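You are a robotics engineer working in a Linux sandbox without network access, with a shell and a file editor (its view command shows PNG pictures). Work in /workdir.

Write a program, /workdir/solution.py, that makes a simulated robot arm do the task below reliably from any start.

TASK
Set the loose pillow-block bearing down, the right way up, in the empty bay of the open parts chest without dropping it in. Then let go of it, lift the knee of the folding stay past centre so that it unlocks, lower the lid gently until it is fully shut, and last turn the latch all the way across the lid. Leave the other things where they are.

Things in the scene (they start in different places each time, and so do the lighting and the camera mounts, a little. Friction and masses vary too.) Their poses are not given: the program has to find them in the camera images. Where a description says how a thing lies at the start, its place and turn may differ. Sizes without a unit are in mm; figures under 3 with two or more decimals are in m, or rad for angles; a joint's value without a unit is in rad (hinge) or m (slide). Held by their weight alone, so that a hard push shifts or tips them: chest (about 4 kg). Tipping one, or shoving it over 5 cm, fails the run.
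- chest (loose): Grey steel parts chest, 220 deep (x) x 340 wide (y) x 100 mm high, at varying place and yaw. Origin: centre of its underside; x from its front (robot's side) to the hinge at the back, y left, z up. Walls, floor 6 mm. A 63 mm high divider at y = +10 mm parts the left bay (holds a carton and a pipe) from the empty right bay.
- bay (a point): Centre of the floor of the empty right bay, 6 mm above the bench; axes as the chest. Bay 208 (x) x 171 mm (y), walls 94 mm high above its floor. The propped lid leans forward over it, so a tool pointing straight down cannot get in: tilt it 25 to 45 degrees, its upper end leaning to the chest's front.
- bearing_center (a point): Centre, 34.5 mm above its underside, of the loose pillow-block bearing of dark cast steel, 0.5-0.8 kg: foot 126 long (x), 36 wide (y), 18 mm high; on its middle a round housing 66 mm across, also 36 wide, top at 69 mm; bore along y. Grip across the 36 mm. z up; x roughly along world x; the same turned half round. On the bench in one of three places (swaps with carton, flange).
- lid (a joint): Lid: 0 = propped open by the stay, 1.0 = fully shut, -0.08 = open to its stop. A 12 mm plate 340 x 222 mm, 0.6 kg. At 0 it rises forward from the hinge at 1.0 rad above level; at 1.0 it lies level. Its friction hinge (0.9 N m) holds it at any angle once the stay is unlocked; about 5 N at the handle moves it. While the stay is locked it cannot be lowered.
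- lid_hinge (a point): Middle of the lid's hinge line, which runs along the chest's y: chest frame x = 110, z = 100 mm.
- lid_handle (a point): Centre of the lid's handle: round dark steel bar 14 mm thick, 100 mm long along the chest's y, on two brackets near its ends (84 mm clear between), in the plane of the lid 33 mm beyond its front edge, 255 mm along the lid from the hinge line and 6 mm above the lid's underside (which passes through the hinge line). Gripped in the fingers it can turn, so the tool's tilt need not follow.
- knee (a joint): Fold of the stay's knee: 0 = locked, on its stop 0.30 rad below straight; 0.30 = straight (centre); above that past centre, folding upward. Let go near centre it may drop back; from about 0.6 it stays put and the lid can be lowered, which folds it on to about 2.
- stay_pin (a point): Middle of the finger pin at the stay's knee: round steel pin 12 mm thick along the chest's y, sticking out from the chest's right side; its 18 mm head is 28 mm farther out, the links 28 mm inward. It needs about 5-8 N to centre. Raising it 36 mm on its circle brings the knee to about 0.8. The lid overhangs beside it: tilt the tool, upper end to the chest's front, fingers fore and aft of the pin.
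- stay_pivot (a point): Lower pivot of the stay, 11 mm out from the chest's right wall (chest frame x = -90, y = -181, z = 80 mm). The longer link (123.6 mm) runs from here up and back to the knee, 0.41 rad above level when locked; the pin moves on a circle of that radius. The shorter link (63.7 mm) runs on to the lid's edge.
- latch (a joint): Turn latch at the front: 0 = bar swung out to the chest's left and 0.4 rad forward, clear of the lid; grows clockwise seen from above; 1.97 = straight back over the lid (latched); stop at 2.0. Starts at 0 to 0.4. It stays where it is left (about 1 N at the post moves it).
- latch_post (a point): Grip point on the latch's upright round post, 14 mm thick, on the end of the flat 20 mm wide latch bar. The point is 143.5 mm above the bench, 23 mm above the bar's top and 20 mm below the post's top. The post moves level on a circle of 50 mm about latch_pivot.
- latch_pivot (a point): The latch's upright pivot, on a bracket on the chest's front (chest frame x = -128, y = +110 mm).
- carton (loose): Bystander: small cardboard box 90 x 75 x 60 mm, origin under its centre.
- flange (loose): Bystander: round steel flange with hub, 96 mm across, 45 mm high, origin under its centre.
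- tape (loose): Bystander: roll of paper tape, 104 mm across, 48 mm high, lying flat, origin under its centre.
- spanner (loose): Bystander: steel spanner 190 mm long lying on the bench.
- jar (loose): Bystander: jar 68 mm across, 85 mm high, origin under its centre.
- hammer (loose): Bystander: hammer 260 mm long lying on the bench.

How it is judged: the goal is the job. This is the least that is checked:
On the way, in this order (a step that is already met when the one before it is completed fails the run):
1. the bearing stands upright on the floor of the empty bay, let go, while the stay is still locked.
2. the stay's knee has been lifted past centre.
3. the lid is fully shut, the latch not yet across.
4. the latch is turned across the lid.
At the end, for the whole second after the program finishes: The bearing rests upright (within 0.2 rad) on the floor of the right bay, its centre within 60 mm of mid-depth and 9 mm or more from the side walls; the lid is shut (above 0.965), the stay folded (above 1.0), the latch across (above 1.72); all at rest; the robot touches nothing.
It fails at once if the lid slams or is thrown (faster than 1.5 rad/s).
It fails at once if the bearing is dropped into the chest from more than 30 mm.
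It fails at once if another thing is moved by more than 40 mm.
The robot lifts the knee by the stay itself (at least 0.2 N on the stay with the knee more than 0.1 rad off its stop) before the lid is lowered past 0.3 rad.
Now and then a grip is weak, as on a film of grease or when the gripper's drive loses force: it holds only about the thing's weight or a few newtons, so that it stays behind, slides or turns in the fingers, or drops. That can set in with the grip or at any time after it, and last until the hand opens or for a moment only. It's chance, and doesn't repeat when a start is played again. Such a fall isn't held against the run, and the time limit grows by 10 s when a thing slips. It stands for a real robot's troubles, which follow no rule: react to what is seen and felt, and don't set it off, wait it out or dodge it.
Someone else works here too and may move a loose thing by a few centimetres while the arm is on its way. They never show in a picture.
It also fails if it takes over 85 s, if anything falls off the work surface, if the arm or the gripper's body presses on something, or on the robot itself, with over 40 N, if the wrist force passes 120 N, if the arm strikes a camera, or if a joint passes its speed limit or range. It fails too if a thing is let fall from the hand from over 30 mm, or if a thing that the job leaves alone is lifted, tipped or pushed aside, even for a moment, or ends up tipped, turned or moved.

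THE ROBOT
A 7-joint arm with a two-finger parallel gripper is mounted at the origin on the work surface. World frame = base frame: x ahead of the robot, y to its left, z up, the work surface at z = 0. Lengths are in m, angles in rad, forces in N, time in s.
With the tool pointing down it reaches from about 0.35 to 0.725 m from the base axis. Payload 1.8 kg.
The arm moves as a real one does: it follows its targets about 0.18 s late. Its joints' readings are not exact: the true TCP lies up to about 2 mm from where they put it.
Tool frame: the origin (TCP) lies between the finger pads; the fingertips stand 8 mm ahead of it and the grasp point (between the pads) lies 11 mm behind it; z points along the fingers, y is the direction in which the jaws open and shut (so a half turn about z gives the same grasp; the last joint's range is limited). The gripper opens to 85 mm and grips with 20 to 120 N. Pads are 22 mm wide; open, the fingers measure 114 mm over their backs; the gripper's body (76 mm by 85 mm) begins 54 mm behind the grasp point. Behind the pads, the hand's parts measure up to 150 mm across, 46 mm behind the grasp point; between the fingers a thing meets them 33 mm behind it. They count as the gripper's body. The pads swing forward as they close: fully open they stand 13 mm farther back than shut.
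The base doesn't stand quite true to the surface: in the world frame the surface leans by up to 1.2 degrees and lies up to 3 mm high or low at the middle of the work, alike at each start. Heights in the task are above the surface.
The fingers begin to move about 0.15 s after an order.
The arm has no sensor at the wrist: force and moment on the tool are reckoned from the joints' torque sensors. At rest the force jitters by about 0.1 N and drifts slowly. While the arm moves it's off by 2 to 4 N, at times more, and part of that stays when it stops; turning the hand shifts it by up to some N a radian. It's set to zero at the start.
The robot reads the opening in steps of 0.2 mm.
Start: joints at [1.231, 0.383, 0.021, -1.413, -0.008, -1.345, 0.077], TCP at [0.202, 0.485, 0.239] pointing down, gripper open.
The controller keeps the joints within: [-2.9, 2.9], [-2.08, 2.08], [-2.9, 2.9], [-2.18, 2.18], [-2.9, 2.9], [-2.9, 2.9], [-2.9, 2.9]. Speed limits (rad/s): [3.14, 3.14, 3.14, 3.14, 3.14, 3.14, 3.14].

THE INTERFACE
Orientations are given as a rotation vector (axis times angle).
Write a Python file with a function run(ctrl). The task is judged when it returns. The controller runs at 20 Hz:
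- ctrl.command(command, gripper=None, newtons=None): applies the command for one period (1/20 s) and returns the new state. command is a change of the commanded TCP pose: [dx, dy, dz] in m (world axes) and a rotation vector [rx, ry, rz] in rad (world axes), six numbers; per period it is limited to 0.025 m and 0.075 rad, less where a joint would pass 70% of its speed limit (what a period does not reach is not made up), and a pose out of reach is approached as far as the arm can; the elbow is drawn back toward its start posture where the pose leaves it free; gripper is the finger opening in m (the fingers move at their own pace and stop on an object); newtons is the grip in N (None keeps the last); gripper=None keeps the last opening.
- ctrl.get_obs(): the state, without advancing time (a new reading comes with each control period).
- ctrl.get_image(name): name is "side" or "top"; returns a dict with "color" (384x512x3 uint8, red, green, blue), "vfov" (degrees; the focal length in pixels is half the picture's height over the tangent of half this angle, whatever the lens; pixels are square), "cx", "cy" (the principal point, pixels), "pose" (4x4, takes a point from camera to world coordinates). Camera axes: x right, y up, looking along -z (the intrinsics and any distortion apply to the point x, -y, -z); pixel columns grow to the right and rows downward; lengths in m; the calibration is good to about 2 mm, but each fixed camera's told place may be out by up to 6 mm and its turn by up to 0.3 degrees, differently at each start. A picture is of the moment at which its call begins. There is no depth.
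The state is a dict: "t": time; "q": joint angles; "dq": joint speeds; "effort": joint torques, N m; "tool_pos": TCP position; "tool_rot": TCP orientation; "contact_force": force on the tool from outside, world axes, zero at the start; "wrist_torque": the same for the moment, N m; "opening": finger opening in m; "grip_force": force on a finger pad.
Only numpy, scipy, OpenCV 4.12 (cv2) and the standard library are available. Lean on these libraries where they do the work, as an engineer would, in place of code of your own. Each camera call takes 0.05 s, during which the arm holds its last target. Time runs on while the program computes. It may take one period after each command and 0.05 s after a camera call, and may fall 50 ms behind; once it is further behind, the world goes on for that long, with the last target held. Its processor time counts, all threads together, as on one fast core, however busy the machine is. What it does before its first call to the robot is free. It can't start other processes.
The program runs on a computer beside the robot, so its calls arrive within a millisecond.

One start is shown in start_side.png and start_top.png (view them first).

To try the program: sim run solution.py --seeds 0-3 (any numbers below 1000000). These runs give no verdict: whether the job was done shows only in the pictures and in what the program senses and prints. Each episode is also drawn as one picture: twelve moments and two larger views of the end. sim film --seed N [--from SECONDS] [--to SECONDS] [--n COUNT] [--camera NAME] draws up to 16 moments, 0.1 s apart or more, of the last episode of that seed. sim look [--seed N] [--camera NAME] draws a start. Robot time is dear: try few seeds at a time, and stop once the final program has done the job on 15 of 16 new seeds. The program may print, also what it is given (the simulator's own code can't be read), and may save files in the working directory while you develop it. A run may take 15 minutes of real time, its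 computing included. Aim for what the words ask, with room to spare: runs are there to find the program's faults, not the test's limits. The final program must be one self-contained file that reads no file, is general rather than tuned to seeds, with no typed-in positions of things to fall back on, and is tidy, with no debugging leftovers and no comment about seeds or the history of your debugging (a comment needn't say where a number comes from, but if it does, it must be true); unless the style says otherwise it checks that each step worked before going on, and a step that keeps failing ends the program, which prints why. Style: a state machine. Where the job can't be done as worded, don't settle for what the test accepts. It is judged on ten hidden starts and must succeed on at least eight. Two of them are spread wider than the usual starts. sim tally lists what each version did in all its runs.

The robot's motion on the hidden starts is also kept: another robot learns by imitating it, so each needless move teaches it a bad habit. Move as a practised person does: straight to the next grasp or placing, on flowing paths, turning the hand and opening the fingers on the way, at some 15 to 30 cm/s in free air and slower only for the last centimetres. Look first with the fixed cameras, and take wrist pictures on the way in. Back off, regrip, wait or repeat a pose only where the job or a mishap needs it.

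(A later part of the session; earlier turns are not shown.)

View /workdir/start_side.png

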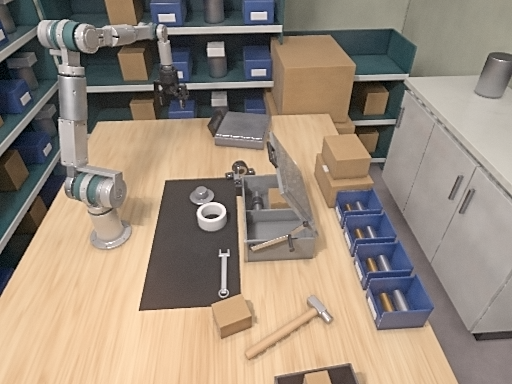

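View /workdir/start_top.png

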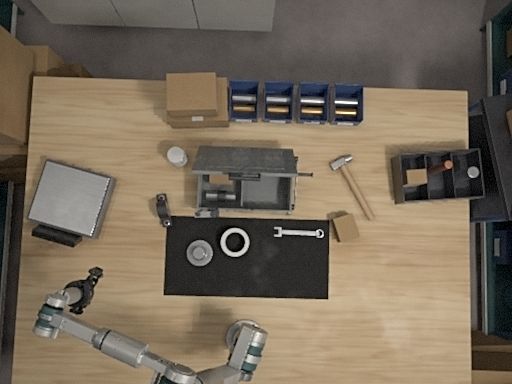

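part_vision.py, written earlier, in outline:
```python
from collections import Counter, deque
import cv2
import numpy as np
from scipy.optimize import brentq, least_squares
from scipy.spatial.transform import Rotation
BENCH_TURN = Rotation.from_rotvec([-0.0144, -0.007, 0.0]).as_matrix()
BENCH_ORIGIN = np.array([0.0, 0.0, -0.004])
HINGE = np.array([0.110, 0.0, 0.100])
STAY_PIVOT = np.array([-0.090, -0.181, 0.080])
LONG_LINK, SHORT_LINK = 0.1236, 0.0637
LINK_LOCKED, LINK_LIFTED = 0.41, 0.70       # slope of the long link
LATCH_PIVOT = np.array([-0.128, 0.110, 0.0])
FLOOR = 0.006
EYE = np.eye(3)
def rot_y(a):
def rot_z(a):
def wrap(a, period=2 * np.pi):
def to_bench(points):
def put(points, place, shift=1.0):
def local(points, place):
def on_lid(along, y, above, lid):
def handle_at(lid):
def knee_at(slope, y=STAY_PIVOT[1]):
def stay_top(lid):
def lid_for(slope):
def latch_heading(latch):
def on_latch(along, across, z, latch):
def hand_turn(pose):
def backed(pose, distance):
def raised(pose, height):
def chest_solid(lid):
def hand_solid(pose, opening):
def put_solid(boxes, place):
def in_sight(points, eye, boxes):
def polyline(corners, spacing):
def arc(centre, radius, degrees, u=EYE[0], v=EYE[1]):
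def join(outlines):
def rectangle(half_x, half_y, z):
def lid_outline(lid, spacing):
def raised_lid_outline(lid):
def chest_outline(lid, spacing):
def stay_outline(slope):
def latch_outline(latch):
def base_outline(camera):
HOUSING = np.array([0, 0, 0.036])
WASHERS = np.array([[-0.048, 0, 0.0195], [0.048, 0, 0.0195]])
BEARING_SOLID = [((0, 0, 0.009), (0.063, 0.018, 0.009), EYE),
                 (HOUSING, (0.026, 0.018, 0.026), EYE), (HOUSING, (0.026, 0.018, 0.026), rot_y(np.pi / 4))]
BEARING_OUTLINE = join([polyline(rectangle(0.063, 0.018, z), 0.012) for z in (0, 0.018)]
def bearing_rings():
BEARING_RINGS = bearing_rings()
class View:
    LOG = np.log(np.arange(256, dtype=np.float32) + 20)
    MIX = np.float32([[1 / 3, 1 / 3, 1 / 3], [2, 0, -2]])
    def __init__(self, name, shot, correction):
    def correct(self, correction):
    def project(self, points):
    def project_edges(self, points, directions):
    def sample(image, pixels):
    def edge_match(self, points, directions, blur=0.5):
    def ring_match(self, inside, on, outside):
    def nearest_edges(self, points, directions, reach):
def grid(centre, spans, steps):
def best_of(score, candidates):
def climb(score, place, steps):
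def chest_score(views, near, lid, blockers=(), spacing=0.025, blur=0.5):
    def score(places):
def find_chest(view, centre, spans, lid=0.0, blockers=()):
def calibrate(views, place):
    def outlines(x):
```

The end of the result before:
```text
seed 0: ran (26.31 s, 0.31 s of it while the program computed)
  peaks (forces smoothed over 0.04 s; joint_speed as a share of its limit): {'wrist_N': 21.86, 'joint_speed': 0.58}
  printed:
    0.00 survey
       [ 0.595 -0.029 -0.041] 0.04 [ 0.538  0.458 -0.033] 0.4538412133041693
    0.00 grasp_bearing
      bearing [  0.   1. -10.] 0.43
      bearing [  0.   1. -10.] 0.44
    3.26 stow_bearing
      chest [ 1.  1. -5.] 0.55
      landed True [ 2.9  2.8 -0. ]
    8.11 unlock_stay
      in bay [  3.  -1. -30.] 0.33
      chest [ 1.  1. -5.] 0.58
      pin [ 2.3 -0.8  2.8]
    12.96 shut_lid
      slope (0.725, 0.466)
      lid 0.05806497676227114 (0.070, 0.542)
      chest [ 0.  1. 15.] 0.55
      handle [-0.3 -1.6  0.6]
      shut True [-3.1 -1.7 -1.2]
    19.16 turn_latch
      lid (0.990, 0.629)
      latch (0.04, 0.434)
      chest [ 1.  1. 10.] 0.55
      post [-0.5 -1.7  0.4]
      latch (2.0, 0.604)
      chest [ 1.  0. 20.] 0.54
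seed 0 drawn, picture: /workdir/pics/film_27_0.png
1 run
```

View /workdir/pics/film_27_0.png

```bash
cd /workdir; cat > show.py <<'E'
import pickle,sys,numpy as np
from part_vision import *
np.set_printoptions(precision=1,suppress=True,linewidth=220,formatter={'float':lambda x:'%6.1f'%x})
L,I,ch,co=pickle.load(open(f'logs/{sys.argv[1]}.pkl','rb'))
a,b,st=float(sys.argv[2]),float(sys.argv[3]),int(sys.argv[4])
for o,c,g,aim,pos,trim,bias,chest in [l for l in L if a<=l[0]['t']<=b][::st]:
    print('%5.2f'%o['t'],local(aim[:3],ch)*1000,local(pos,ch)*1000,'tilt %4.1f'%np.degrees(aim[4]),'trim',trim[:3]*1000,'F',o['contact_force'],'op %4.1f %3.0f'%(o['opening']*1000,o['grip_force']),'q4 %.2f q7 %.2f dq %.1f'%(o['q'][3],o['q'][6],abs(o['dq']).max()),'M %.2f %.2f %.2f'%tuple(o['wrist_torque']))
E
python3 show.py 0 0 30 3
```

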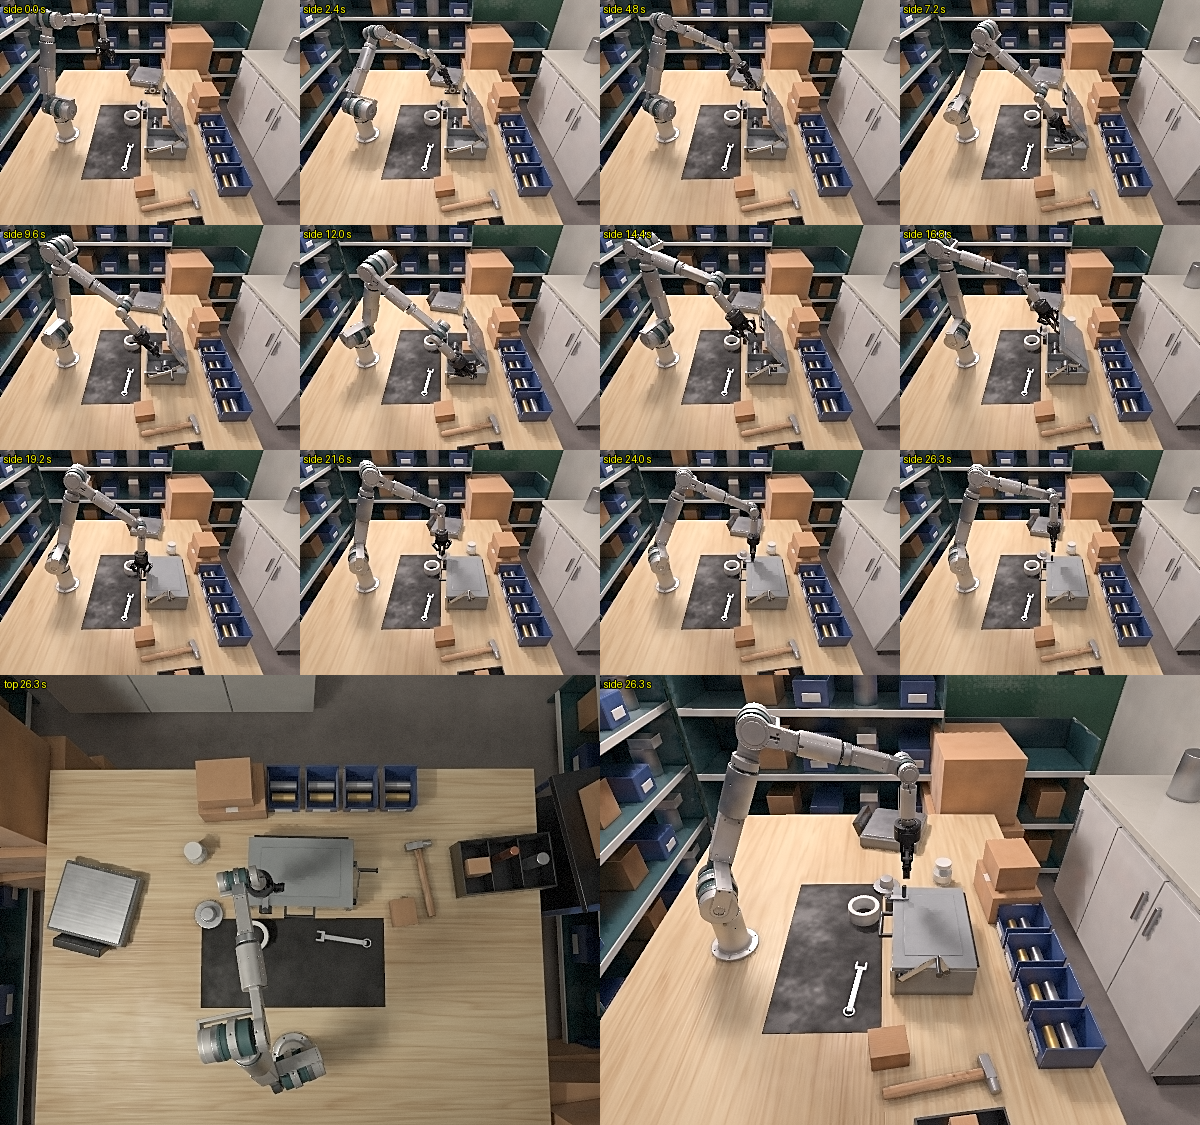

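```text
 0.46 [-414.0  493.6  258.5] [-415.7  493.7  259.2] tilt  0.2 trim [   0.0    0.0    0.0] F [  -0.6   -1.1   -0.1] op 85.4   0 q4 -1.41 q7 0.08 dq 0.0 M -0.18 0.08 0.04
 0.61 [-397.1  493.0  251.0] [-413.7  493.8  260.3] tilt  1.9 trim [  -0.0   -0.0   -0.1] F [  -0.9   -0.9    0.2] op 79.8   0 q4 -1.41 q7 0.10 dq 0.3 M -0.17 0.10 0.04
 0.76 [-364.8  491.9  236.8] [-405.7  495.4  257.3] tilt  5.2 trim [  -0.1   -0.2   -0.6] F [  -2.5    0.4   -0.9] op 59.0   0 q4 -1.41 q7 0.16 dq 0.5 M -0.01 0.25 0.03
 0.91 [-330.9  490.8  221.9] [-378.8  496.1  247.2] tilt  8.7 trim [  -0.2   -0.8   -1.2] F [  -0.3   -0.2   -0.3] op 56.0   0 q4 -1.42 q7 0.25 dq 0.7 M -0.02 0.10 -0.00
 1.06 [-297.0  489.6  207.0] [-346.3  494.7  232.1] tilt 12.1 trim [  -0.5   -1.4   -1.7] F [   0.8   -0.2    0.3] op 56.0   0 q4 -1.43 q7 0.36 dq 0.8 M -0.02 -0.08 -0.06
 1.21 [-263.1  488.5  192.1] [-311.9  492.6  216.4] tilt 15.6 trim [  -0.8   -1.9   -2.1] F [   2.9   -1.1    0.6] op 56.0   0 q4 -1.44 q7 0.48 dq 0.8 M -0.13 -0.33 -0.14
 1.36 [-229.2  487.3  177.2] [-278.7  491.3  200.6] tilt 19.0 trim [  -1.2   -2.3   -2.3] F [   1.7   -1.7    1.4] op 56.0   0 q4 -1.45 q7 0.60 dq 0.8 M -0.22 -0.19 -0.15
 1.51 [-195.3  486.2  162.3] [-245.2  490.1  185.1] tilt 22.5 trim [  -1.4   -2.7   -2.5] F [   3.4   -2.0    1.4] op 56.0   0 q4 -1.45 q7 0.73 dq 0.8 M -0.27 -0.40 -0.26
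 1.66 [-161.4  485.0  147.3] [-212.3  489.2  169.5] tilt 26.0 trim [  -1.5   -3.1   -2.5] F [   4.3   -1.9    0.9] op 56.0   0 q4 -1.45 q7 0.86 dq 0.9 M -0.25 -0.48 -0.32
 1.81 [-130.9  484.0  132.0] [-179.4  486.2  152.5] tilt 28.9 trim [  -1.4   -3.3   -2.2] F [   4.2   -4.7    2.2] op 56.0   0 q4 -1.45 q7 0.99 dq 0.8 M -0.60 -0.57 -0.58
 2.06 [-106.1  483.8  102.7] [-133.1  483.6  127.9] tilt 30.0 trim [  -1.1   -3.2   -1.6] F [   3.4   -5.2    2.5] op 56.0   0 q4 -1.44 q7 1.13 dq 0.4 M -0.61 -0.40 -0.66
 2.26 [ -92.4  483.9   78.9] [-115.5  483.3  110.2] tilt 30.0 trim [  -0.8   -3.2   -1.1] F [   3.0   -4.8    2.8] op 56.0   0 q4 -1.43 q7 1.16 dq 0.2 M -0.52 -0.37 -0.59
 2.46 [ -82.7  484.0   62.2] [ -92.2  479.9   84.4] tilt 30.0 trim [  -1.2   -2.6   -1.0] F [   4.2   -4.7    3.3] op 56.0   0 q4 -1.42 q7 1.17 dq 0.2 M -0.53 -0.54 -0.66
 2.61 [ -78.4  484.0   54.7] [ -83.4  480.3   68.3] tilt 30.0 trim [  -1.8   -1.9   -0.9] F [   5.1   -5.5    3.3] op 56.0   0 q4 -1.41 q7 1.17 dq 0.1 M -0.61 -0.72 -0.76
 2.76 [ -76.9  484.0   52.1] [ -78.1  481.1   58.4] tilt 30.0 trim [  -2.3   -1.3   -0.8] F [   4.5   -5.6    2.9] op 56.0   0 q4 -1.41 q7 1.18 dq 0.1 M -0.65 -0.60 -0.76
 2.91 [ -76.9  484.0   52.0] [ -75.8  481.9   53.6] tilt 30.0 trim [  -2.7   -0.9   -0.8] F [   4.4   -6.1    3.4] op 56.0   0 q4 -1.41 q7 1.18 dq 0.0 M -0.67 -0.64 -0.78
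 3.06 [ -76.9  484.0   52.0] [ -75.4  482.7   52.4] tilt 30.0 trim [  -2.7   -0.9   -0.8] F [   5.2   -5.7    3.0] op 50.1   0 q4 -1.41 q7 1.19 dq 0.0 M -0.62 -0.73 -0.79
 3.21 [ -76.9  484.0   52.0] [ -75.1  482.4   52.1] tilt 30.0 trim [  -2.7   -0.9   -0.8] F [   5.0   -6.4    4.9] op 35.2  84 q4 -1.41 q7 1.19 dq 0.1 M -0.60 -0.82 -0.82
 3.36 [ -76.9  484.0   53.0] [ -74.6  483.2   52.2] tilt 30.0 trim [  -2.8   -0.8   -0.8] F [   0.4   -8.6    9.7] op 35.2  84 q4 -1.41 q7 1.19 dq 0.0 M -1.01 -0.47 -1.01
 3.51 [ -76.9  484.0   63.5] [ -74.4  483.3   52.2] tilt 30.0 trim [  -3.2   -0.7   -0.8] F [   6.5   -5.7    2.0] op 35.2  84 q4 -1.41 q7 1.20 dq 0.1 M -0.59 -0.78 -0.73
 3.66 [ -76.9  484.0   83.5] [ -78.6  482.8   53.1] tilt 30.0 trim [  -3.3   -0.5   -0.1] F [   4.0   -6.3   -7.4] op 35.2  83 q4 -1.41 q7 1.19 dq 0.2 M -0.77 0.26 -0.85
 3.81 [ -76.9  483.7  104.4] [ -81.8  483.0   68.2] tilt 30.0 trim [  -2.4   -0.4    1.1] F [   3.9   -6.1   -5.3] op 35.2  83 q4 -1.40 q7 1.17 dq 0.2 M -0.72 0.14 -0.79
 3.96 [ -77.4  473.4  123.3] [ -78.4  483.6   93.6] tilt 30.0 trim [  -1.9   -0.4    1.4] F [   3.5   -4.4   -3.7] op 35.2  83 q4 -1.39 q7 1.16 dq 0.2 M -0.49 0.14 -0.62
 4.11 [ -78.8  444.0  138.0] [ -76.1  478.2  115.8] tilt 30.0 trim [  -2.0   -0.3    1.2] F [   5.5   -3.3   -3.3] op 35.2  83 q4 -1.39 q7 1.16 dq 0.4 M -0.36 -0.13 -0.58
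 4.26 [ -80.4  409.8  151.8] [ -77.5  460.3  134.4] tilt 30.0 trim [  -2.3   -0.6    0.4] F [   5.8   -5.2   -4.8] op 35.2  83 q4 -1.45 q7 1.13 dq 0.5 M -0.59 -0.12 -0.81
 4.41 [ -82.1  375.5  165.5] [ -80.5  430.5  147.8] tilt 30.0 trim [  -2.2   -1.2   -0.0] F [   3.5   -4.2   -5.1] op 35.2  83 q4 -1.52 q7 1.10 dq 0.5 M -0.53 0.29 -0.59
 4.56 [ -83.7  341.3  179.3] [ -79.6  393.7  162.0] tilt 30.0 trim [  -2.3   -1.6   -0.7] F [   4.7   -4.2   -4.4] op 35.2  83 q4 -1.59 q7 1.07 dq 0.4 M -0.47 0.02 -0.64
 4.71 [ -85.3  307.0  193.0] [ -79.3  356.4  176.1] tilt 30.0 trim [  -2.9   -1.3   -1.3] F [   4.6   -4.3   -2.8] op 35.2  83 q4 -1.66 q7 1.02 dq 0.4 M -0.37 -0.14 -0.62
 4.86 [ -87.0  272.8  206.8] [ -81.8  322.7  189.1] tilt 30.0 trim [  -3.4   -1.0   -1.8] F [   4.2   -5.4   -4.6] op 35.2  83 q4 -1.71 q7 0.97 dq 0.4 M -0.60 0.07 -0.74
 5.01 [ -88.6  238.5  220.4] [ -83.7  288.0  202.7] tilt 30.0 trim [  -3.9   -0.6   -2.4] F [   3.6   -4.7   -4.8] op 35.2  83 q4 -1.76 q7 0.92 dq 0.4 M -0.51 0.20 -0.62
 5.16 [ -89.4  204.2  230.0] [ -85.3  253.6  216.3] tilt 30.0 trim [  -4.3   -0.3   -2.9] F [   3.0   -5.3   -3.4] op 35.2  83 q4 -1.80 q7 0.87 dq 0.4 M -0.56 0.12 -0.67
 5.31 [ -88.7  169.6  232.0] [ -86.6  219.0  227.6] tilt 30.0 trim [  -4.7    0.2   -3.4] F [   5.3   -4.4   -4.5] op 35.2  83 q4 -1.83 q7 0.80 dq 0.5 M -0.48 -0.08 -0.67
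 5.46 [ -87.5  135.0  232.0] [ -87.1  184.1  232.2] tilt 30.0 trim [  -5.1    0.7   -3.7] F [   4.0   -5.2   -3.4] op 35.2  83 q4 -1.87 q7 0.72 dq 0.5 M -0.51 -0.01 -0.68
 5.61 [ -86.3  100.4  232.0] [ -86.6  148.7  233.0] tilt 30.0 trim [  -5.3    1.2   -3.9] F [   3.7   -4.0   -3.4] op 35.2  83 q4 -1.90 q7 0.63 dq 0.6 M -0.40 0.08 -0.57
 5.76 [ -83.5   66.4  230.1] [ -85.8  112.7  233.2] tilt 30.0 trim [  -5.5    2.1   -4.1] F [   4.3   -3.9   -3.7] op 35.2  83 q4 -1.92 q7 0.53 dq 0.8 M -0.35 0.00 -0.58
 5.91 [ -73.9   34.7  220.9] [ -84.2   79.0  231.9] tilt 30.0 trim [  -5.6    2.9   -4.3] F [   4.0   -5.2   -2.8] op 35.2  83 q4 -1.93 q7 0.40 dq 0.9 M -0.54 -0.07 -0.74
 6.06 [ -60.9    4.2  207.9] [ -78.1   47.1  227.1] tilt 30.0 trim [  -5.7    3.6   -4.5] F [   5.0   -3.9   -2.6] op 35.2  83 q4 -1.93 q7 0.26 dq 1.0 M -0.38 -0.12 -0.56
 6.31 [ -39.0  -46.4  185.9] [ -67.6    6.6  208.9] tilt 30.0 trim [  -5.3    4.3   -4.5] F [   5.2   -3.9   -4.0] op 35.2  83 q4 -1.92 q7 0.04 dq 0.8 M -0.34 -0.15 -0.57
 6.46 [ -27.9  -67.7  170.3] [ -50.5  -26.9  193.2] tilt 30.0 trim [  -4.6    4.3   -4.4] F [   4.0   -3.4   -2.8] op 35.2  83 q4 -1.89 q7 -0.10 dq 0.9 M -0.25 -0.06 -0.52
 6.61 [ -20.5  -72.0  150.2] [ -37.2  -58.5  178.1] tilt 30.0 trim [  -4.1    4.5   -4.2] F [   4.1   -6.1   -2.8] op 35.2  83 q4 -1.88 q7 -0.22 dq 0.5 M -0.61 -0.06 -0.69
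 6.76 [ -14.0  -72.0  129.0] [ -28.6  -75.7  160.3] tilt 30.0 trim [  -3.3    5.5   -4.3] F [   2.1   -6.0   -2.9] op 35.2  83 q4 -1.88 q7 -0.26 dq 0.3 M -0.58 0.21 -0.66
 6.91 [  -7.5  -72.0  107.8] [ -17.2  -68.4  139.2] tilt 30.0 trim [  -3.0    5.6   -4.2] F [   3.3   -3.6   -2.0] op 35.2  83 q4 -1.87 q7 -0.27 dq 0.3 M -0.32 -0.05 -0.58
 7.06 [  -2.0  -72.0   88.1] [  -7.6  -65.8  119.5] tilt 30.0 trim [  -3.5    4.4   -4.3] F [   3.4   -4.9   -3.0] op 35.2  83 q4 -1.87 q7 -0.29 dq 0.3 M -0.49 0.05 -0.65
 7.21 [  -0.1  -72.0   74.7] [  -1.5  -70.5   99.0] tilt 30.0 trim [  -3.7    4.2   -4.4] F [   4.6   -5.1   -3.5] op 35.2  83 q4 -1.88 q7 -0.31 dq 0.3 M -0.50 -0.09 -0.68
 7.36 [   0.0  -72.0   66.3] [  -0.0  -68.9   79.6] tilt 30.0 trim [  -3.7    4.2   -4.4] F [   4.6   -6.0   -3.8] op 35.2  83 q4 -1.89 q7 -0.32 dq 0.2 M -0.65 -0.05 -0.78
 7.51 [   0.0  -72.0   61.7] [   0.4  -68.8   67.8] tilt 30.0 trim [  -3.7    4.2   -4.4] F [   5.5   -5.4   -3.6] op 35.2  83 q4 -1.90 q7 -0.32 dq 0.1 M -0.60 -0.24 -0.81
 7.66 [   0.0  -72.0   58.0] [   0.4  -68.5   60.8] tilt 30.0 trim [  -3.7    4.2   -4.4] F [   6.0   -4.8   -3.4] op 35.2  83 q4 -1.90 q7 -0.32 dq 0.1 M -0.52 -0.29 -0.77
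 7.81 [   0.0  -72.0   54.3] [   1.9  -68.9   58.1] tilt 30.0 trim [  -3.7    4.2   -4.4] F [   3.7   -3.6    6.4] op 35.2  84 q4 -1.90 q7 -0.32 dq 0.1 M -0.47 -0.49 -0.65
 7.96 [   2.8  -69.1   58.0] [   4.0  -69.4   57.9] tilt 30.0 trim [  -3.7    4.2   -4.4] F [   1.6   -4.1   15.3] op 35.2  85 q4 -1.90 q7 -0.32 dq 0.1 M -0.75 -0.66 -0.78
 8.11 [   2.8  -69.1   58.0] [   3.0  -66.0   54.9] tilt 30.0 trim [  -3.7    4.2   -4.4] F [   6.0   -4.6    3.5] op 55.2   0 q4 -1.90 q7 -0.31 dq 0.0 M -0.49 -0.85 -0.73
 8.26 [   1.3  -69.1   60.5] [   2.2  -65.2   53.8] tilt 30.0 trim [  -3.7    3.7   -3.9] F [   5.7   -4.6    3.7] op 56.0   0 q4 -1.90 q7 -0.31 dq 0.0 M -0.49 -0.79 -0.70
 8.41 [  -5.7  -69.1   72.6] [   1.3  -66.5   53.8] tilt 30.0 trim [  -3.6    3.2   -3.1] F [   4.5   -4.9    2.5] op 56.0   0 q4 -1.90 q7 -0.31 dq 0.1 M -0.51 -0.65 -0.70
 8.56 [ -15.6  -69.1   89.7] [  -0.6  -66.7   64.3] tilt 30.0 trim [  -3.8    2.7   -2.3] F [   5.1   -4.4    2.6] op 56.0   0 q4 -1.91 q7 -0.30 dq 0.3 M -0.48 -0.61 -0.66
 8.71 [ -26.8  -69.3  108.9] [  -9.8  -66.9   80.6] tilt 30.0 trim [  -4.0    2.3   -2.1] F [   4.6   -5.4    2.3] op 56.0   0 q4 -1.92 q7 -0.30 dq 0.3 M -0.61 -0.56 -0.72
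 8.86 [ -42.6  -70.2  135.1] [ -20.7  -67.2   99.2] tilt 30.0 trim [  -4.1    1.9   -2.0] F [   5.1   -5.0    2.6] op 56.0   0 q4 -1.94 q7 -0.30 dq 0.4 M -0.55 -0.68 -0.71
 9.01 [ -59.8  -72.2  163.7] [ -34.6  -68.0  122.8] tilt 30.1 trim [  -4.2    1.6   -2.1] F [   3.5   -5.3    2.3] op 56.0   0 q4 -1.96 q7 -0.35 dq 0.5 M -0.67 -0.38 -0.70
 9.21 [ -67.4  -87.4  181.5] [ -50.8  -69.4  150.6] tilt 31.0 trim [  -4.3    1.2   -2.3] F [   3.6   -3.9    3.5] op 56.0   0 q4 -1.98 q7 -0.48 dq 0.7 M -0.41 -0.55 -0.54
 9.41 [ -63.8 -111.6  184.6] [ -64.5  -80.3  177.7] tilt 32.5 trim [  -4.5    0.8   -2.4] F [   2.5   -1.6    1.7] op 42.7   0 q4 -1.98 q7 -0.68 dq 1.4 M -0.19 -0.21 -0.30
 9.56 [ -61.0 -129.9  186.8] [ -65.0  -98.2  181.8] tilt 33.6 trim [  -4.7    0.2   -2.1] F [   2.4   -1.2    2.0] op 36.0   0 q4 -1.98 q7 -0.94 dq 1.8 M -0.13 -0.11 -0.21
 9.71 [ -58.1 -148.2  188.9] [ -63.9 -118.7  183.7] tilt 34.8 trim [  -4.6   -0.2   -1.9] F [   1.7   -1.6    1.0] op 36.0   0 q4 -1.98 q7 -1.21 dq 1.7 M -0.15 0.02 -0.18
 9.86 [ -55.2 -166.5  191.1] [ -64.3 -139.3  184.5] tilt 35.9 trim [  -3.9   -0.3   -1.3] F [   0.7    0.8    1.7] op 36.0   0 q4 -1.98 q7 -1.46 dq 1.6 M 0.21 0.07 0.01
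10.01 [ -52.2 -184.7  193.1] [ -61.1 -158.6  188.9] tilt 37.0 trim [  -3.1   -0.2   -1.0] F [  -1.3    0.3   -0.2] op 36.0   0 q4 -1.97 q7 -1.71 dq 1.6 M 0.06 0.61 0.03
10.16 [ -42.5 -199.4  189.8] [ -57.8 -178.9  191.7] tilt 37.8 trim [  -2.3    0.2   -0.9] F [  -0.3    1.3    0.7] op 36.0   0 q4 -1.95 q7 -1.94 dq 1.4 M 0.29 0.36 0.08
10.31 [ -20.8 -207.4  176.5] [ -50.8 -195.1  190.5] tilt 38.0 trim [  -1.6    0.9   -0.8] F [  -2.3    0.0    0.3] op 36.0   0 q4 -1.92 q7 -2.12 dq 0.9 M 0.09 0.67 0.04
10.46 [  -1.6 -210.7  160.4] [ -33.6 -205.6  181.8] tilt 38.0 trim [  -1.1    1.3   -0.6] F [  -2.3    1.9   -1.4] op 36.0   0 q4 -1.88 q7 -2.22 dq 0.4 M 0.33 0.89 0.14
10.61 [  10.9 -211.0  145.2] [ -14.1 -212.1  167.6] tilt 38.0 trim [  -0.6    1.8   -0.4] F [  -2.4    0.1   -0.4] op 36.0   0 q4 -1.85 q7 -2.26 dq 0.4 M 0.08 0.80 0.03
10.76 [  18.6 -211.0  135.3] [   2.3 -211.6  152.5] tilt 38.0 trim [  -0.2    2.1   -0.4] F [  -4.0    0.1   -0.1] op 36.0   0 q4 -1.83 q7 -2.26 dq 0.3 M 0.11 1.06 0.05
10.91 [  22.6 -211.0  130.3] [  14.9 -210.0  140.6] tilt 38.0 trim [  -0.1    2.0   -0.4] F [  -2.8    1.0   -0.7] op 36.0   0 q4 -1.81 q7 -2.26 dq 0.2 M 0.18 0.98 0.09
11.06 [  23.4 -211.0  129.3] [  22.5 -208.5  133.1] tilt 38.0 trim [  -0.4    1.7   -0.4] F [  -2.8    0.3   -1.5] op 36.0   0 q4 -1.80 q7 -2.27 dq 0.1 M 0.09 0.98 0.05
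11.21 [  23.4 -211.0  129.3] [  25.5 -208.3  130.0] tilt 38.0 trim [  -0.7    1.4   -0.4] F [  -3.7    0.3   -2.1] op 36.0   0 q4 -1.80 q7 -2.27 dq 0.0 M 0.04 1.15 0.03
11.36 [  23.4 -211.0  129.3] [  26.1 -208.6  129.3] tilt 38.0 trim [  -0.7    1.4   -0.4] F [  -4.3    0.3   -2.3] op 22.7   0 q4 -1.80 q7 -2.27 dq 0.0 M 0.04 1.25 0.04
11.51 [  23.1 -211.0  129.1] [  24.4 -208.7  126.6] tilt 38.0 trim [  -0.7    1.4   -0.4] F [  -5.3    0.8   -7.2] op 10.7  39 q4 -1.80 q7 -2.27 dq 0.0 M 0.13 1.83 0.13
11.66 [  22.7 -211.0  129.2] [  24.5 -208.6  126.6] tilt 38.0 trim [  -0.7    1.4   -0.4] F [  -5.7    0.5   -7.2] op 10.7  39 q4 -1.80 q7 -2.27 dq 0.0 M 0.11 1.94 0.09
11.81 [  21.0 -211.0  132.4] [  24.5 -208.6  126.6] tilt 38.0 trim [  -0.7    1.4   -0.4] F [  -5.4    0.4   -7.5] op 10.7  39 q4 -1.80 q7 -2.28 dq 0.0 M 0.08 1.90 0.09
11.96 [  17.7 -211.0  138.4] [  24.2 -208.6  127.3] tilt 38.0 trim [  -0.7    1.4   -0.4] F [  -4.1    0.6  -11.3] op 10.7  39 q4 -1.80 q7 -2.28 dq 0.1 M 0.13 1.98 0.10
12.11 [  13.7 -211.0  144.4] [  21.8 -208.7  133.0] tilt 38.0 trim [  -0.7    1.4   -0.4] F [  -5.9    0.5  -11.6] op 10.7  39 q4 -1.80 q7 -2.28 dq 0.1 M 0.12 2.00 0.09
12.26 [   9.4 -211.0  150.2] [  19.4 -208.6  141.3] tilt 38.0 trim [  -0.7    1.4   -0.4] F [  -5.4    0.1  -12.2] op 10.7  39 q4 -1.80 q7 -2.29 dq 0.1 M 0.03 1.97 0.07
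12.41 [   4.9 -211.0  155.4] [  15.3 -208.6  147.7] tilt 38.0 trim [  -0.7    1.4   -0.4] F [  -4.4   -0.6  -12.5] op 10.7  39 q4 -1.81 q7 -2.29 dq 0.1 M -0.07 1.90 0.00
12.56 [   2.4 -211.0  158.0] [  11.0 -208.7  153.4] tilt 38.0 trim [  -0.7    1.4   -0.4] F [  -1.3   -1.0  -12.7] op 10.7  39 q4 -1.81 q7 -2.30 dq 0.1 M -0.12 1.46 -0.04
12.71 [   2.0 -211.0  158.1] [   7.8 -208.7  157.3] tilt 38.0 trim [  -0.7    1.4   -0.4] F [   0.1   -1.2  -12.1] op 10.7  39 q4 -1.82 q7 -2.30 dq 0.0 M -0.16 1.27 -0.06
12.86 [   1.9 -211.0  158.0] [   6.5 -208.7  158.8] tilt 38.0 trim [  -0.7    1.4   -0.4] F [  -0.9    0.8   -0.9] op 16.6   0 q4 -1.82 q7 -2.30 dq 0.5 M 0.11 0.71 0.06
13.01 [   1.7 -211.0  158.2] [   7.4 -206.3  161.4] tilt 38.0 trim [  -0.7    1.4   -0.4] F [  -1.4   -0.4   -1.2] op 29.9   0 q4 -1.82 q7 -2.30 dq 0.0 M -0.07 0.78 -0.03
13.16 [  -2.0 -211.0  162.9] [   6.4 -207.5  161.1] tilt 38.0 trim [  -1.6    0.7   -1.0] F [  -1.5    0.5   -1.1] op 29.9   0 q4 -1.82 q7 -2.31 dq 0.0 M 0.11 0.72 0.04
13.31 [ -12.6 -210.9  176.5] [   2.1 -210.5  161.2] tilt 38.0 trim [  -2.2    0.4   -1.2] F [  -2.4   -1.2   -2.6] op 29.9   0 q4 -1.82 q7 -2.31 dq 0.2 M -0.17 0.98 -0.05
13.46 [ -28.2 -209.0  195.7] [  -5.8 -208.2  170.3] tilt 37.5 trim [  -2.6    0.1   -1.2] F [  -3.7    1.0   -2.5] op 29.9   0 q4 -1.83 q7 -2.32 dq 0.3 M 0.16 1.20 0.09
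13.61 [ -49.8 -203.6  221.2] [ -19.8 -208.4  186.7] tilt 36.2 trim [  -2.8   -0.3   -1.3] F [  -1.6   -0.3   -2.2] op 29.9   0 q4 -1.84 q7 -2.31 dq 0.4 M -0.02 0.83 -0.02
13.76 [ -73.0 -197.3  248.3] [ -39.1 -206.0  209.5] tilt 34.8 trim [  -2.8   -0.4   -1.4] F [  -1.0    0.3   -3.4] op 29.9   0 q4 -1.85 q7 -2.27 dq 0.6 M 0.05 0.76 0.02
13.91 [ -92.0 -187.2  273.6] [ -61.2 -200.2  235.6] tilt 33.5 trim [  -2.9   -0.4   -1.6] F [  -2.9    0.6   -1.2] op 29.9   0 q4 -1.85 q7 -2.22 dq 0.6 M 0.13 0.92 0.05
14.11 [ -93.4 -150.9  296.5] [ -83.7 -191.4  259.1] tilt 33.0 trim [  -2.7   -0.5   -1.5] F [  -3.7   -0.0   -0.9] op 29.9   0 q4 -1.84 q7 -2.14 dq 0.4 M 0.01 0.97 0.01
14.31 [ -85.8 -106.2  315.4] [ -95.1 -159.8  288.1] tilt 33.0 trim [  -2.5   -0.6   -0.9] F [  -3.5   -1.4   -1.6] op 36.0   0 q4 -1.84 q7 -1.99 dq 0.9 M -0.09 1.03 -0.04
14.46 [ -80.1  -72.6  329.5] [ -89.6 -122.8  304.5] tilt 32.9 trim [  -2.3   -0.8   -0.4] F [  -2.9   -1.3   -2.2] op 36.0   0 q4 -1.84 q7 -1.85 dq 0.9 M -0.20 0.95 -0.05
14.61 [ -74.4  -39.1  343.6] [ -83.2  -86.1  319.7] tilt 32.9 trim [  -2.3   -1.4    0.1] F [  -2.4   -1.1   -2.1] op 36.0   0 q4 -1.83 q7 -1.72 dq 0.9 M -0.19 0.86 -0.05
14.76 [ -67.9  -10.4  353.2] [ -77.7  -53.2  334.2] tilt 32.9 trim [  -2.2   -1.9    0.5] F [  -2.8   -0.5   -2.7] op 36.0   0 q4 -1.81 q7 -1.59 dq 0.8 M -0.10 0.97 -0.02
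14.91 [ -58.2   -0.3  345.2] [ -71.6  -21.9  346.4] tilt 32.9 trim [  -2.1   -2.4    0.9] F [  -2.8   -1.1   -1.3] op 36.0   0 q4 -1.79 q7 -1.49 dq 0.5 M -0.22 0.88 -0.05
15.06 [ -47.7    0.0  329.2] [ -64.3    0.6  347.8] tilt 32.9 trim [  -2.0   -3.6    1.0] F [  -4.2    0.1   -0.1] op 36.0   0 q4 -1.78 q7 -1.43 dq 0.3 M -0.04 1.06 0.02
15.21 [ -40.9   -0.0  318.7] [ -52.1    3.0  338.3] tilt 32.9 trim [  -2.0   -4.3    0.9] F [  -4.0    0.0    0.1] op 36.0   0 q4 -1.78 q7 -1.41 dq 0.2 M -0.01 1.00 0.01
15.36 [ -37.5   -0.0  313.3] [ -42.2   -1.5  327.0] tilt 32.9 trim [  -2.4   -4.3    0.5] F [  -2.8    0.3   -1.5] op 36.0   0 q4 -1.79 q7 -1.39 dq 0.2 M 0.07 0.95 0.04
15.51 [ -36.8   -0.0  312.3] [ -38.2   -9.7  317.8] tilt 32.9 trim [  -2.7   -3.1    0.1] F [  -3.6   -0.9   -1.5] op 36.0   0 q4 -1.79 q7 -1.39 dq 0.1 M -0.03 1.05 -0.01
15.66 [ -36.8   -0.0  312.3] [ -36.1   -4.0  313.8] tilt 32.9 trim [  -2.7   -2.2   -0.0] F [  -1.4   -0.4   -2.4] op 36.0   0 q4 -1.79 q7 -1.39 dq 0.1 M -0.08 0.73 -0.01
15.81 [ -36.8   -0.0  312.3] [ -35.9   -0.4  312.3] tilt 32.9 trim [  -2.7   -2.2   -0.0] F [ -10.3   -0.3   -2.2] op 22.7   2 q4 -1.79 q7 -1.40 dq 0.2 M 0.17 1.84 0.03
15.96 [ -36.9   -0.0  312.2] [ -37.8   -0.3  311.0] tilt 32.9 trim [  -2.7   -2.2   -0.0] F [  -7.1    1.7    1.8] op 13.0  26 q4 -1.79 q7 -1.40 dq 0.1 M 0.28 1.27 0.10
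16.11 [ -37.0   -0.0  312.1] [ -37.8   -0.3  310.9] tilt 32.9 trim [  -2.7   -2.2   -0.0] F [  -8.7    1.7    2.6] op 13.0  26 q4 -1.79 q7 -1.40 dq 0.1 M 0.26 1.38 0.11
16.26 [ -41.7   -0.0  308.8] [ -37.8   -0.3  311.0] tilt 32.8 trim [  -2.7   -2.2   -0.0] F [  -6.6    1.9    1.8] op 13.0  26 q4 -1.79 q7 -1.40 dq 0.1 M 0.28 1.22 0.12
16.41 [ -54.6   -0.0  298.7] [ -37.8   -0.3  310.9] tilt 32.2 trim [  -2.7   -2.2   -0.0] F [  -1.9    1.0    3.6] op 13.0  25 q4 -1.79 q7 -1.40 dq 0.1 M 0.18 0.48 0.07
16.56 [ -68.9   -0.0  286.0] [ -43.9   -0.4  306.6] tilt 31.3 trim [  -2.7   -2.2   -0.0] F [  -3.6    1.4    6.9] op 13.0  26 q4 -1.83 q7 -1.39 dq 0.3 M 0.20 -0.11 0.09
16.71 [ -82.2   -0.0  272.4] [ -54.7   -0.6  298.0] tilt 30.1 trim [  -2.7   -2.2   -0.0] F [  -6.6    2.5    8.5] op 13.0  26 q4 -1.87 q7 -1.39 dq 0.3 M 0.33 0.16 0.18
16.86 [ -94.6   -0.0  257.8] [ -69.7   -0.8  283.8] tilt 28.4 trim [  -2.7   -2.2   -0.0] F [  -4.5    1.3    7.2] op 13.0  27 q4 -1.91 q7 -1.39 dq 0.2 M 0.20 0.01 0.11
17.01 [-105.8   -0.0  242.4] [ -84.0   -1.0  267.8] tilt 26.4 trim [  -2.7   -2.2   -0.0] F [  -2.4   -1.1    3.8] op 13.0  27 q4 -1.94 q7 -1.39 dq 0.2 M -0.21 0.01 -0.02
17.16 [-115.6   -0.0  226.0] [ -94.5   -1.2  254.3] tilt 24.0 trim [  -2.7   -2.2   -0.0] F [  -3.2    0.4    3.8] op 13.0  27 q4 -1.96 q7 -1.39 dq 0.1 M 0.03 0.11 0.07
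17.31 [-124.2   -0.0  208.9] [-106.2   -1.4  236.6] tilt 21.2 trim [  -2.7   -2.2   -0.0] F [  -2.1    0.0    2.2] op 13.0  27 q4 -1.98 q7 -1.39 dq 0.1 M -0.04 0.02 0.11
17.46 [-131.4   -0.0  191.2] [-117.0   -1.5  217.9] tilt 18.1 trim [  -2.7   -2.2   -0.0] F [  -2.4   -2.1    1.1] op 13.0  27 q4 -2.00 q7 -1.40 dq 0.2 M -0.42 0.27 0.06
17.61 [-137.4   -0.0  173.1] [-125.7   -1.6  199.7] tilt 14.6 trim [  -2.7   -2.2   -0.0] F [  -3.0    0.1    0.4] op 13.0  28 q4 -2.00 q7 -1.40 dq 0.2 M -0.11 0.17 0.10
17.76 [-141.9   -0.0  154.5] [-134.0   -1.7  180.2] tilt 10.7 trim [  -2.7   -2.2   -0.0] F [  -1.1    0.8    1.6] op 13.0  27 q4 -1.99 q7 -1.41 dq 0.3 M 0.10 -0.04 0.11
17.91 [-144.8   -0.0  138.1] [-140.1   -1.8  161.6] tilt  7.1 trim [  -2.7   -2.2   -0.0] F [  -1.7   -0.3    1.5] op 13.0  27 q4 -1.98 q7 -1.42 dq 0.3 M -0.15 -0.08 0.09
18.06 [-146.2   -0.0  127.0] [-144.3   -1.8  144.2] tilt  4.5 trim [  -2.7   -2.2   -0.0] F [  -1.4   -0.3    2.4] op 13.0  26 q4 -1.96 q7 -1.42 dq 0.3 M -0.07 -0.12 0.08
18.21 [-146.8   -0.0  118.8] [-146.2   -1.8  131.3] tilt  2.5 trim [  -2.7   -2.2   -0.0] F [  -4.1   -0.8    0.7] op 13.0  26 q4 -1.94 q7 -1.43 dq 0.2 M -0.18 0.33 0.14
18.36 [-147.1   -0.0  113.6] [-147.1   -1.8  122.2] tilt  1.2 trim [  -2.7   -2.2   -0.0] F [  -4.1   -2.3    1.0] op 13.0  27 q4 -1.92 q7 -1.44 dq 0.2 M -0.48 0.41 0.22
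18.51 [-147.2   -0.0  109.8] [-147.5   -1.8  116.0] tilt  0.2 trim [  -2.7   -2.2   -0.0] F [  -4.0   -1.7    3.0] op 13.0  27 q4 -1.90 q7 -1.44 dq 0.1 M -0.36 0.38 0.23
18.66 [-147.3   -0.0  105.9] [-147.8   -1.8  111.6] tilt -0.8 trim [  -2.7   -2.2   -0.0] F [  -5.4   -0.8    1.9] op 13.0  27 q4 -1.89 q7 -1.44 dq 0.1 M -0.18 0.63 0.21
18.81 [-147.3   -0.0  102.1] [-148.0   -1.8  107.4] tilt -1.8 trim [  -2.7   -2.2   -0.0] F [  -6.6   -0.6    1.7] op 13.0  28 q4 -1.88 q7 -1.45 dq 0.1 M -0.19 0.82 0.23
18.96 [-148.0   -1.8  104.8] [-148.0   -1.8  104.8] tilt -1.5 trim [  -2.7   -2.2   -0.0] F [ -12.3    0.2   20.6] op 13.0  30 q4 -1.87 q7 -1.45 dq 0.1 M -0.06 1.95 0.24
19.11 [-148.4   -1.8  104.8] [-148.1   -1.9  104.7] tilt -1.5 trim [  -2.7   -2.2   -0.0] F [  -3.0    0.3   -1.2] op 18.9   0 q4 -1.86 q7 -1.45 dq 0.3 M 0.11 0.47 -0.00
19.26 [-148.4   -1.8  105.9] [-145.5    5.7  103.2] tilt -1.5 trim [  -2.9   -2.6    0.0] F [  -3.4    2.7    0.0] op 25.9   0 q4 -1.86 q7 -1.46 dq 0.0 M 0.27 0.46 -0.01
19.41 [-148.4   -1.8  116.6] [-145.1    0.3  104.6] tilt -1.5 trim [  -3.5   -3.5    0.2] F [  -3.7    0.1   -2.6] op 25.9   0 q4 -1.86 q7 -1.46 dq 0.3 M 0.11 0.47 -0.04
19.56 [-148.4   -1.5  136.9] [-149.9   -3.5  110.4] tilt -1.5 trim [  -3.6   -3.2    0.4] F [  -1.9    1.7   -1.5] op 25.9   0 q4 -1.86 q7 -1.46 dq 0.3 M 0.31 0.21 -0.08
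19.71 [-148.2    8.7  155.4] [-149.0   -4.3  127.7] tilt -1.4 trim [  -3.3   -2.7    0.3] F [  -3.0    0.2   -0.4] op 25.9   0 q4 -1.83 q7 -1.47 dq 0.3 M 0.06 0.47 0.02
19.86 [-147.7   37.8  168.6] [-148.0    0.5  146.7] tilt -1.1 trim [  -3.3   -2.2    0.2] F [  -3.7   -0.7   -1.5] op 25.9   0 q4 -1.81 q7 -1.47 dq 0.3 M -0.07 0.55 0.05
20.11 [-146.7   94.5  188.3] [-147.1   39.1  169.4] tilt -0.6 trim [  -3.4   -1.7    0.1] F [  -4.3   -1.0   -0.9] op 31.8   0 q4 -1.78 q7 -1.47 dq 0.3 M -0.11 0.75 0.05
20.26 [-146.1  128.2  199.9] [-146.1   77.6  181.9] tilt -0.3 trim [  -3.6   -2.0    0.0] F [  -4.5   -0.3   -2.1] op 36.0   0 q4 -1.75 q7 -1.46 dq 0.4 M -0.14 0.67 0.06
20.41 [-145.7  151.9  202.3] [-146.7  117.1  194.2] tilt -0.0 trim [  -3.6   -3.1   -0.0] F [  -5.4   -0.6   -1.5] op 36.0   0 q4 -1.72 q7 -1.46 dq 0.3 M -0.23 0.80 0.08
20.56 [-145.6  156.8  187.5] [-146.3  143.5  202.4] tilt  0.0 trim [  -3.6   -4.0   -0.3] F [  -4.4   -1.0    0.0] op 36.0   0 q4 -1.70 q7 -1.46 dq 0.2 M -0.22 0.69 0.07
20.71 [-145.6  156.8  169.7] [-145.3  153.4  196.0] tilt  0.0 trim [  -3.5   -4.2   -0.5] F [  -4.3    0.9   -0.7] op 36.0   0 q4 -1.71 q7 -1.46 dq 0.4 M 0.06 0.80 -0.00
20.86 [-145.6  156.8  157.7] [-144.1  155.2  178.8] tilt  0.0 trim [  -3.8   -4.0   -0.6] F [  -5.9   -0.7    0.5] op 36.0   0 q4 -1.73 q7 -1.46 dq 0.3 M -0.11 1.04 0.02
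21.01 [-145.6  156.8  151.3] [-143.8  151.3  163.8] tilt  0.0 trim [  -4.1   -3.3   -0.6] F [  -5.9    0.1   -0.1] op 36.0   0 q4 -1.75 q7 -1.46 dq 0.2 M 0.06 1.01 -0.05
21.16 [-145.6  156.8  150.0] [-145.2  152.1  154.6] tilt  0.0 trim [  -4.2   -2.3   -0.6] F [  -6.0   -0.4   -0.1] op 36.0   0 q4 -1.76 q7 -1.46 dq 0.1 M -0.10 1.02 0.02
21.31 [-145.6  156.8  150.0] [-145.9  155.2  150.9] tilt  0.0 trim [  -4.2   -2.0   -0.6] F [  -6.7   -0.2    0.4] op 36.0   0 q4 -1.76 q7 -1.47 dq 0.1 M 0.00 1.15 -0.03
21.46 [-145.6  156.8  150.0] [-146.0  155.5  149.9] tilt  0.0 trim [  -4.2   -2.0   -0.6] F [  -6.1    0.6    0.4] op 22.7   0 q4 -1.76 q7 -1.47 dq 0.0 M 0.08 1.07 -0.05
21.61 [-145.6  156.8  150.0] [-147.1  155.7  149.6] tilt  0.0 trim [  -4.2   -2.0   -0.6] F [  -6.3    0.4    2.6] op 13.3  24 q4 -1.76 q7 -1.46 dq 0.1 M 0.07 1.07 -0.04
21.76 [-145.2  156.9  150.0] [-147.1  155.8  149.6] tilt  0.0 trim [  -4.2   -2.0   -0.6] F [  -5.9    1.2    5.4] op 13.3  24 q4 -1.76 q7 -1.47 dq 0.0 M 0.21 1.01 -0.08
21.91 [-140.7  158.2  150.1] [-147.0  155.8  149.5] tilt  0.0 trim [  -4.2   -2.0   -0.6] F [  -7.5    0.0    6.8] op 13.3  24 q4 -1.76 q7 -1.46 dq 0.3 M -0.02 1.34 -0.04
22.06 [-132.0  159.6  150.2] [-144.2  156.6  149.5] tilt  0.0 trim [  -4.2   -2.0   -0.6] F [  -8.2    0.4    6.2] op 13.3  24 q4 -1.74 q7 -1.38 dq 0.8 M 0.05 1.46 -0.02
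22.21 [-122.8  159.5  150.3] [-137.5  157.7  149.5] tilt  0.0 trim [  -4.2   -2.0   -0.6] F [  -7.0    0.7    4.8] op 13.3  24 q4 -1.71 q7 -1.24 dq 1.0 M 0.19 1.25 -0.03
22.36 [-113.8  157.7  150.4] [-129.0  157.9  149.5] tilt  0.0 trim [  -4.2   -2.0   -0.6] F [  -5.9    1.3    6.7] op 13.3  24 q4 -1.68 q7 -1.08 dq 1.1 M 0.30 1.11 -0.04
22.51 [-105.2  154.2  150.6] [-120.1  156.4  149.5] tilt  0.0 trim [  -4.2   -2.0   -0.6] F [  -4.8    0.6    5.8] op 13.3  24 q4 -1.65 q7 -0.92 dq 1.1 M 0.22 0.90 -0.06
22.66 [ -97.4  149.2  150.7] [-111.7  153.4  149.5] tilt  0.0 trim [  -4.2   -2.0   -0.6] F [  -4.5   -1.4    5.5] op 13.3  24 q4 -1.62 q7 -0.76 dq 1.1 M -0.06 0.82 -0.01
22.81 [ -90.7  142.9  150.7] [-103.9  148.8  149.5] tilt  0.0 trim [  -4.2   -2.0   -0.6] F [  -3.4    0.4    6.5] op 13.3  24 q4 -1.59 q7 -0.60 dq 1.0 M 0.37 0.62 -0.15
22.96 [ -85.3  135.5  150.9] [ -97.2  143.0  149.4] tilt  0.0 trim [  -4.2   -2.0   -0.6] F [  -3.3   -2.7    6.6] op 13.3  24 q4 -1.57 q7 -0.44 dq 1.0 M -0.14 0.58 -0.11
23.11 [ -81.3  127.1  151.1] [ -91.8  136.2  149.4] tilt  0.0 trim [  -4.2   -2.0   -0.6] F [  -4.0   -4.1    7.3] op 13.3  25 q4 -1.55 q7 -0.30 dq 0.9 M -0.33 0.68 -0.11
23.26 [ -78.9  118.3  151.3] [ -87.8  128.8  149.4] tilt  0.0 trim [  -4.2   -2.0   -0.6] F [  -4.6   -2.6    7.2] op 13.3  25 q4 -1.54 q7 -0.15 dq 1.0 M -0.01 0.77 -0.13
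23.41 [ -78.1  111.9  151.5] [ -85.2  120.7  149.4] tilt  0.0 trim [  -4.2   -2.0   -0.6] F [  -3.6   -4.4    6.4] op 13.3  25 q4 -1.53 q7 0.00 dq 0.9 M -0.31 0.53 -0.17
23.56 [ -78.0  110.6  151.7] [ -84.1  113.9  149.4] tilt  0.0 trim [  -4.2   -2.0   -0.6] F [  -2.7   -5.1    6.5] op 13.3  26 q4 -1.53 q7 0.11 dq 0.5 M -0.46 0.42 -0.20
23.71 [ -78.0  110.6  151.8] [ -83.9  111.2  149.4] tilt  0.0 trim [  -4.2   -2.0   -0.6] F [  -4.8   -6.9    7.5] op 13.3  26 q4 -1.53 q7 0.15 dq 0.2 M -0.73 0.72 -0.18
23.86 [ -78.0  110.6  152.2] [ -83.8  110.1  149.2] tilt  0.0 trim [  -4.2   -2.0   -0.6] F [  -6.5   -7.5   10.2] op 13.3  27 q4 -1.53 q7 0.17 dq 0.1 M -0.83 1.04 -0.27
24.01 [ -77.6  110.6  152.5] [ -79.2  110.9  148.6] tilt  0.0 trim [  -4.2   -2.0   -0.6] F [   2.8   -5.9   -1.2] op 29.9   0 q4 -1.53 q7 0.19 dq 0.1 M -1.01 -0.67 -0.27
24.16 [ -77.6  110.6  158.9] [ -77.7  110.3  149.4] tilt  0.0 trim [  -4.0   -1.9    0.0] F [   5.4   -5.6   -2.5] op 29.9   0 q4 -1.53 q7 0.19 dq 0.1 M -1.06 -0.93 -0.33
24.31 [ -77.6  110.6  176.9] [ -78.5  109.8  154.4] tilt  0.0 trim [  -3.9   -1.8    0.4] F [   5.4   -6.7   -2.5] op 29.9   0 q4 -1.52 q7 0.20 dq 0.2 M -1.19 -0.94 -0.33
24.46 [ -77.6  110.6  197.9] [ -77.8  110.0  169.2] tilt  0.0 trim [  -3.8   -1.7    0.4] F [   3.9   -6.3   -2.0] op 29.9   0 q4 -1.50 q7 0.21 dq 0.3 M -1.10 -0.66 -0.27
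24.61 [ -77.6  110.6  215.9] [ -77.3  110.1  189.1] tilt  0.0 trim [  -3.8   -1.6    0.1] F [   5.1   -3.9   -1.0] op 29.9   0 q4 -1.47 q7 0.21 dq 0.3 M -0.73 -0.82 -0.28
24.76 [ -77.6  110.6  222.2] [ -77.1  110.2  208.0] tilt  0.0 trim [  -3.9   -1.5   -0.2] F [   2.9   -4.3   -1.2] op 29.9   0 q4 -1.44 q7 0.22 dq 0.2 M -0.82 -0.50 -0.21
24.91 [ -77.6  110.6  222.4] [ -77.3  110.3  218.8] tilt  0.0 trim [  -4.0   -1.4   -0.3] F [   3.5   -4.9   -1.1] op 29.9   0 q4 -1.43 q7 0.22 dq 0.1 M -0.89 -0.63 -0.25
```

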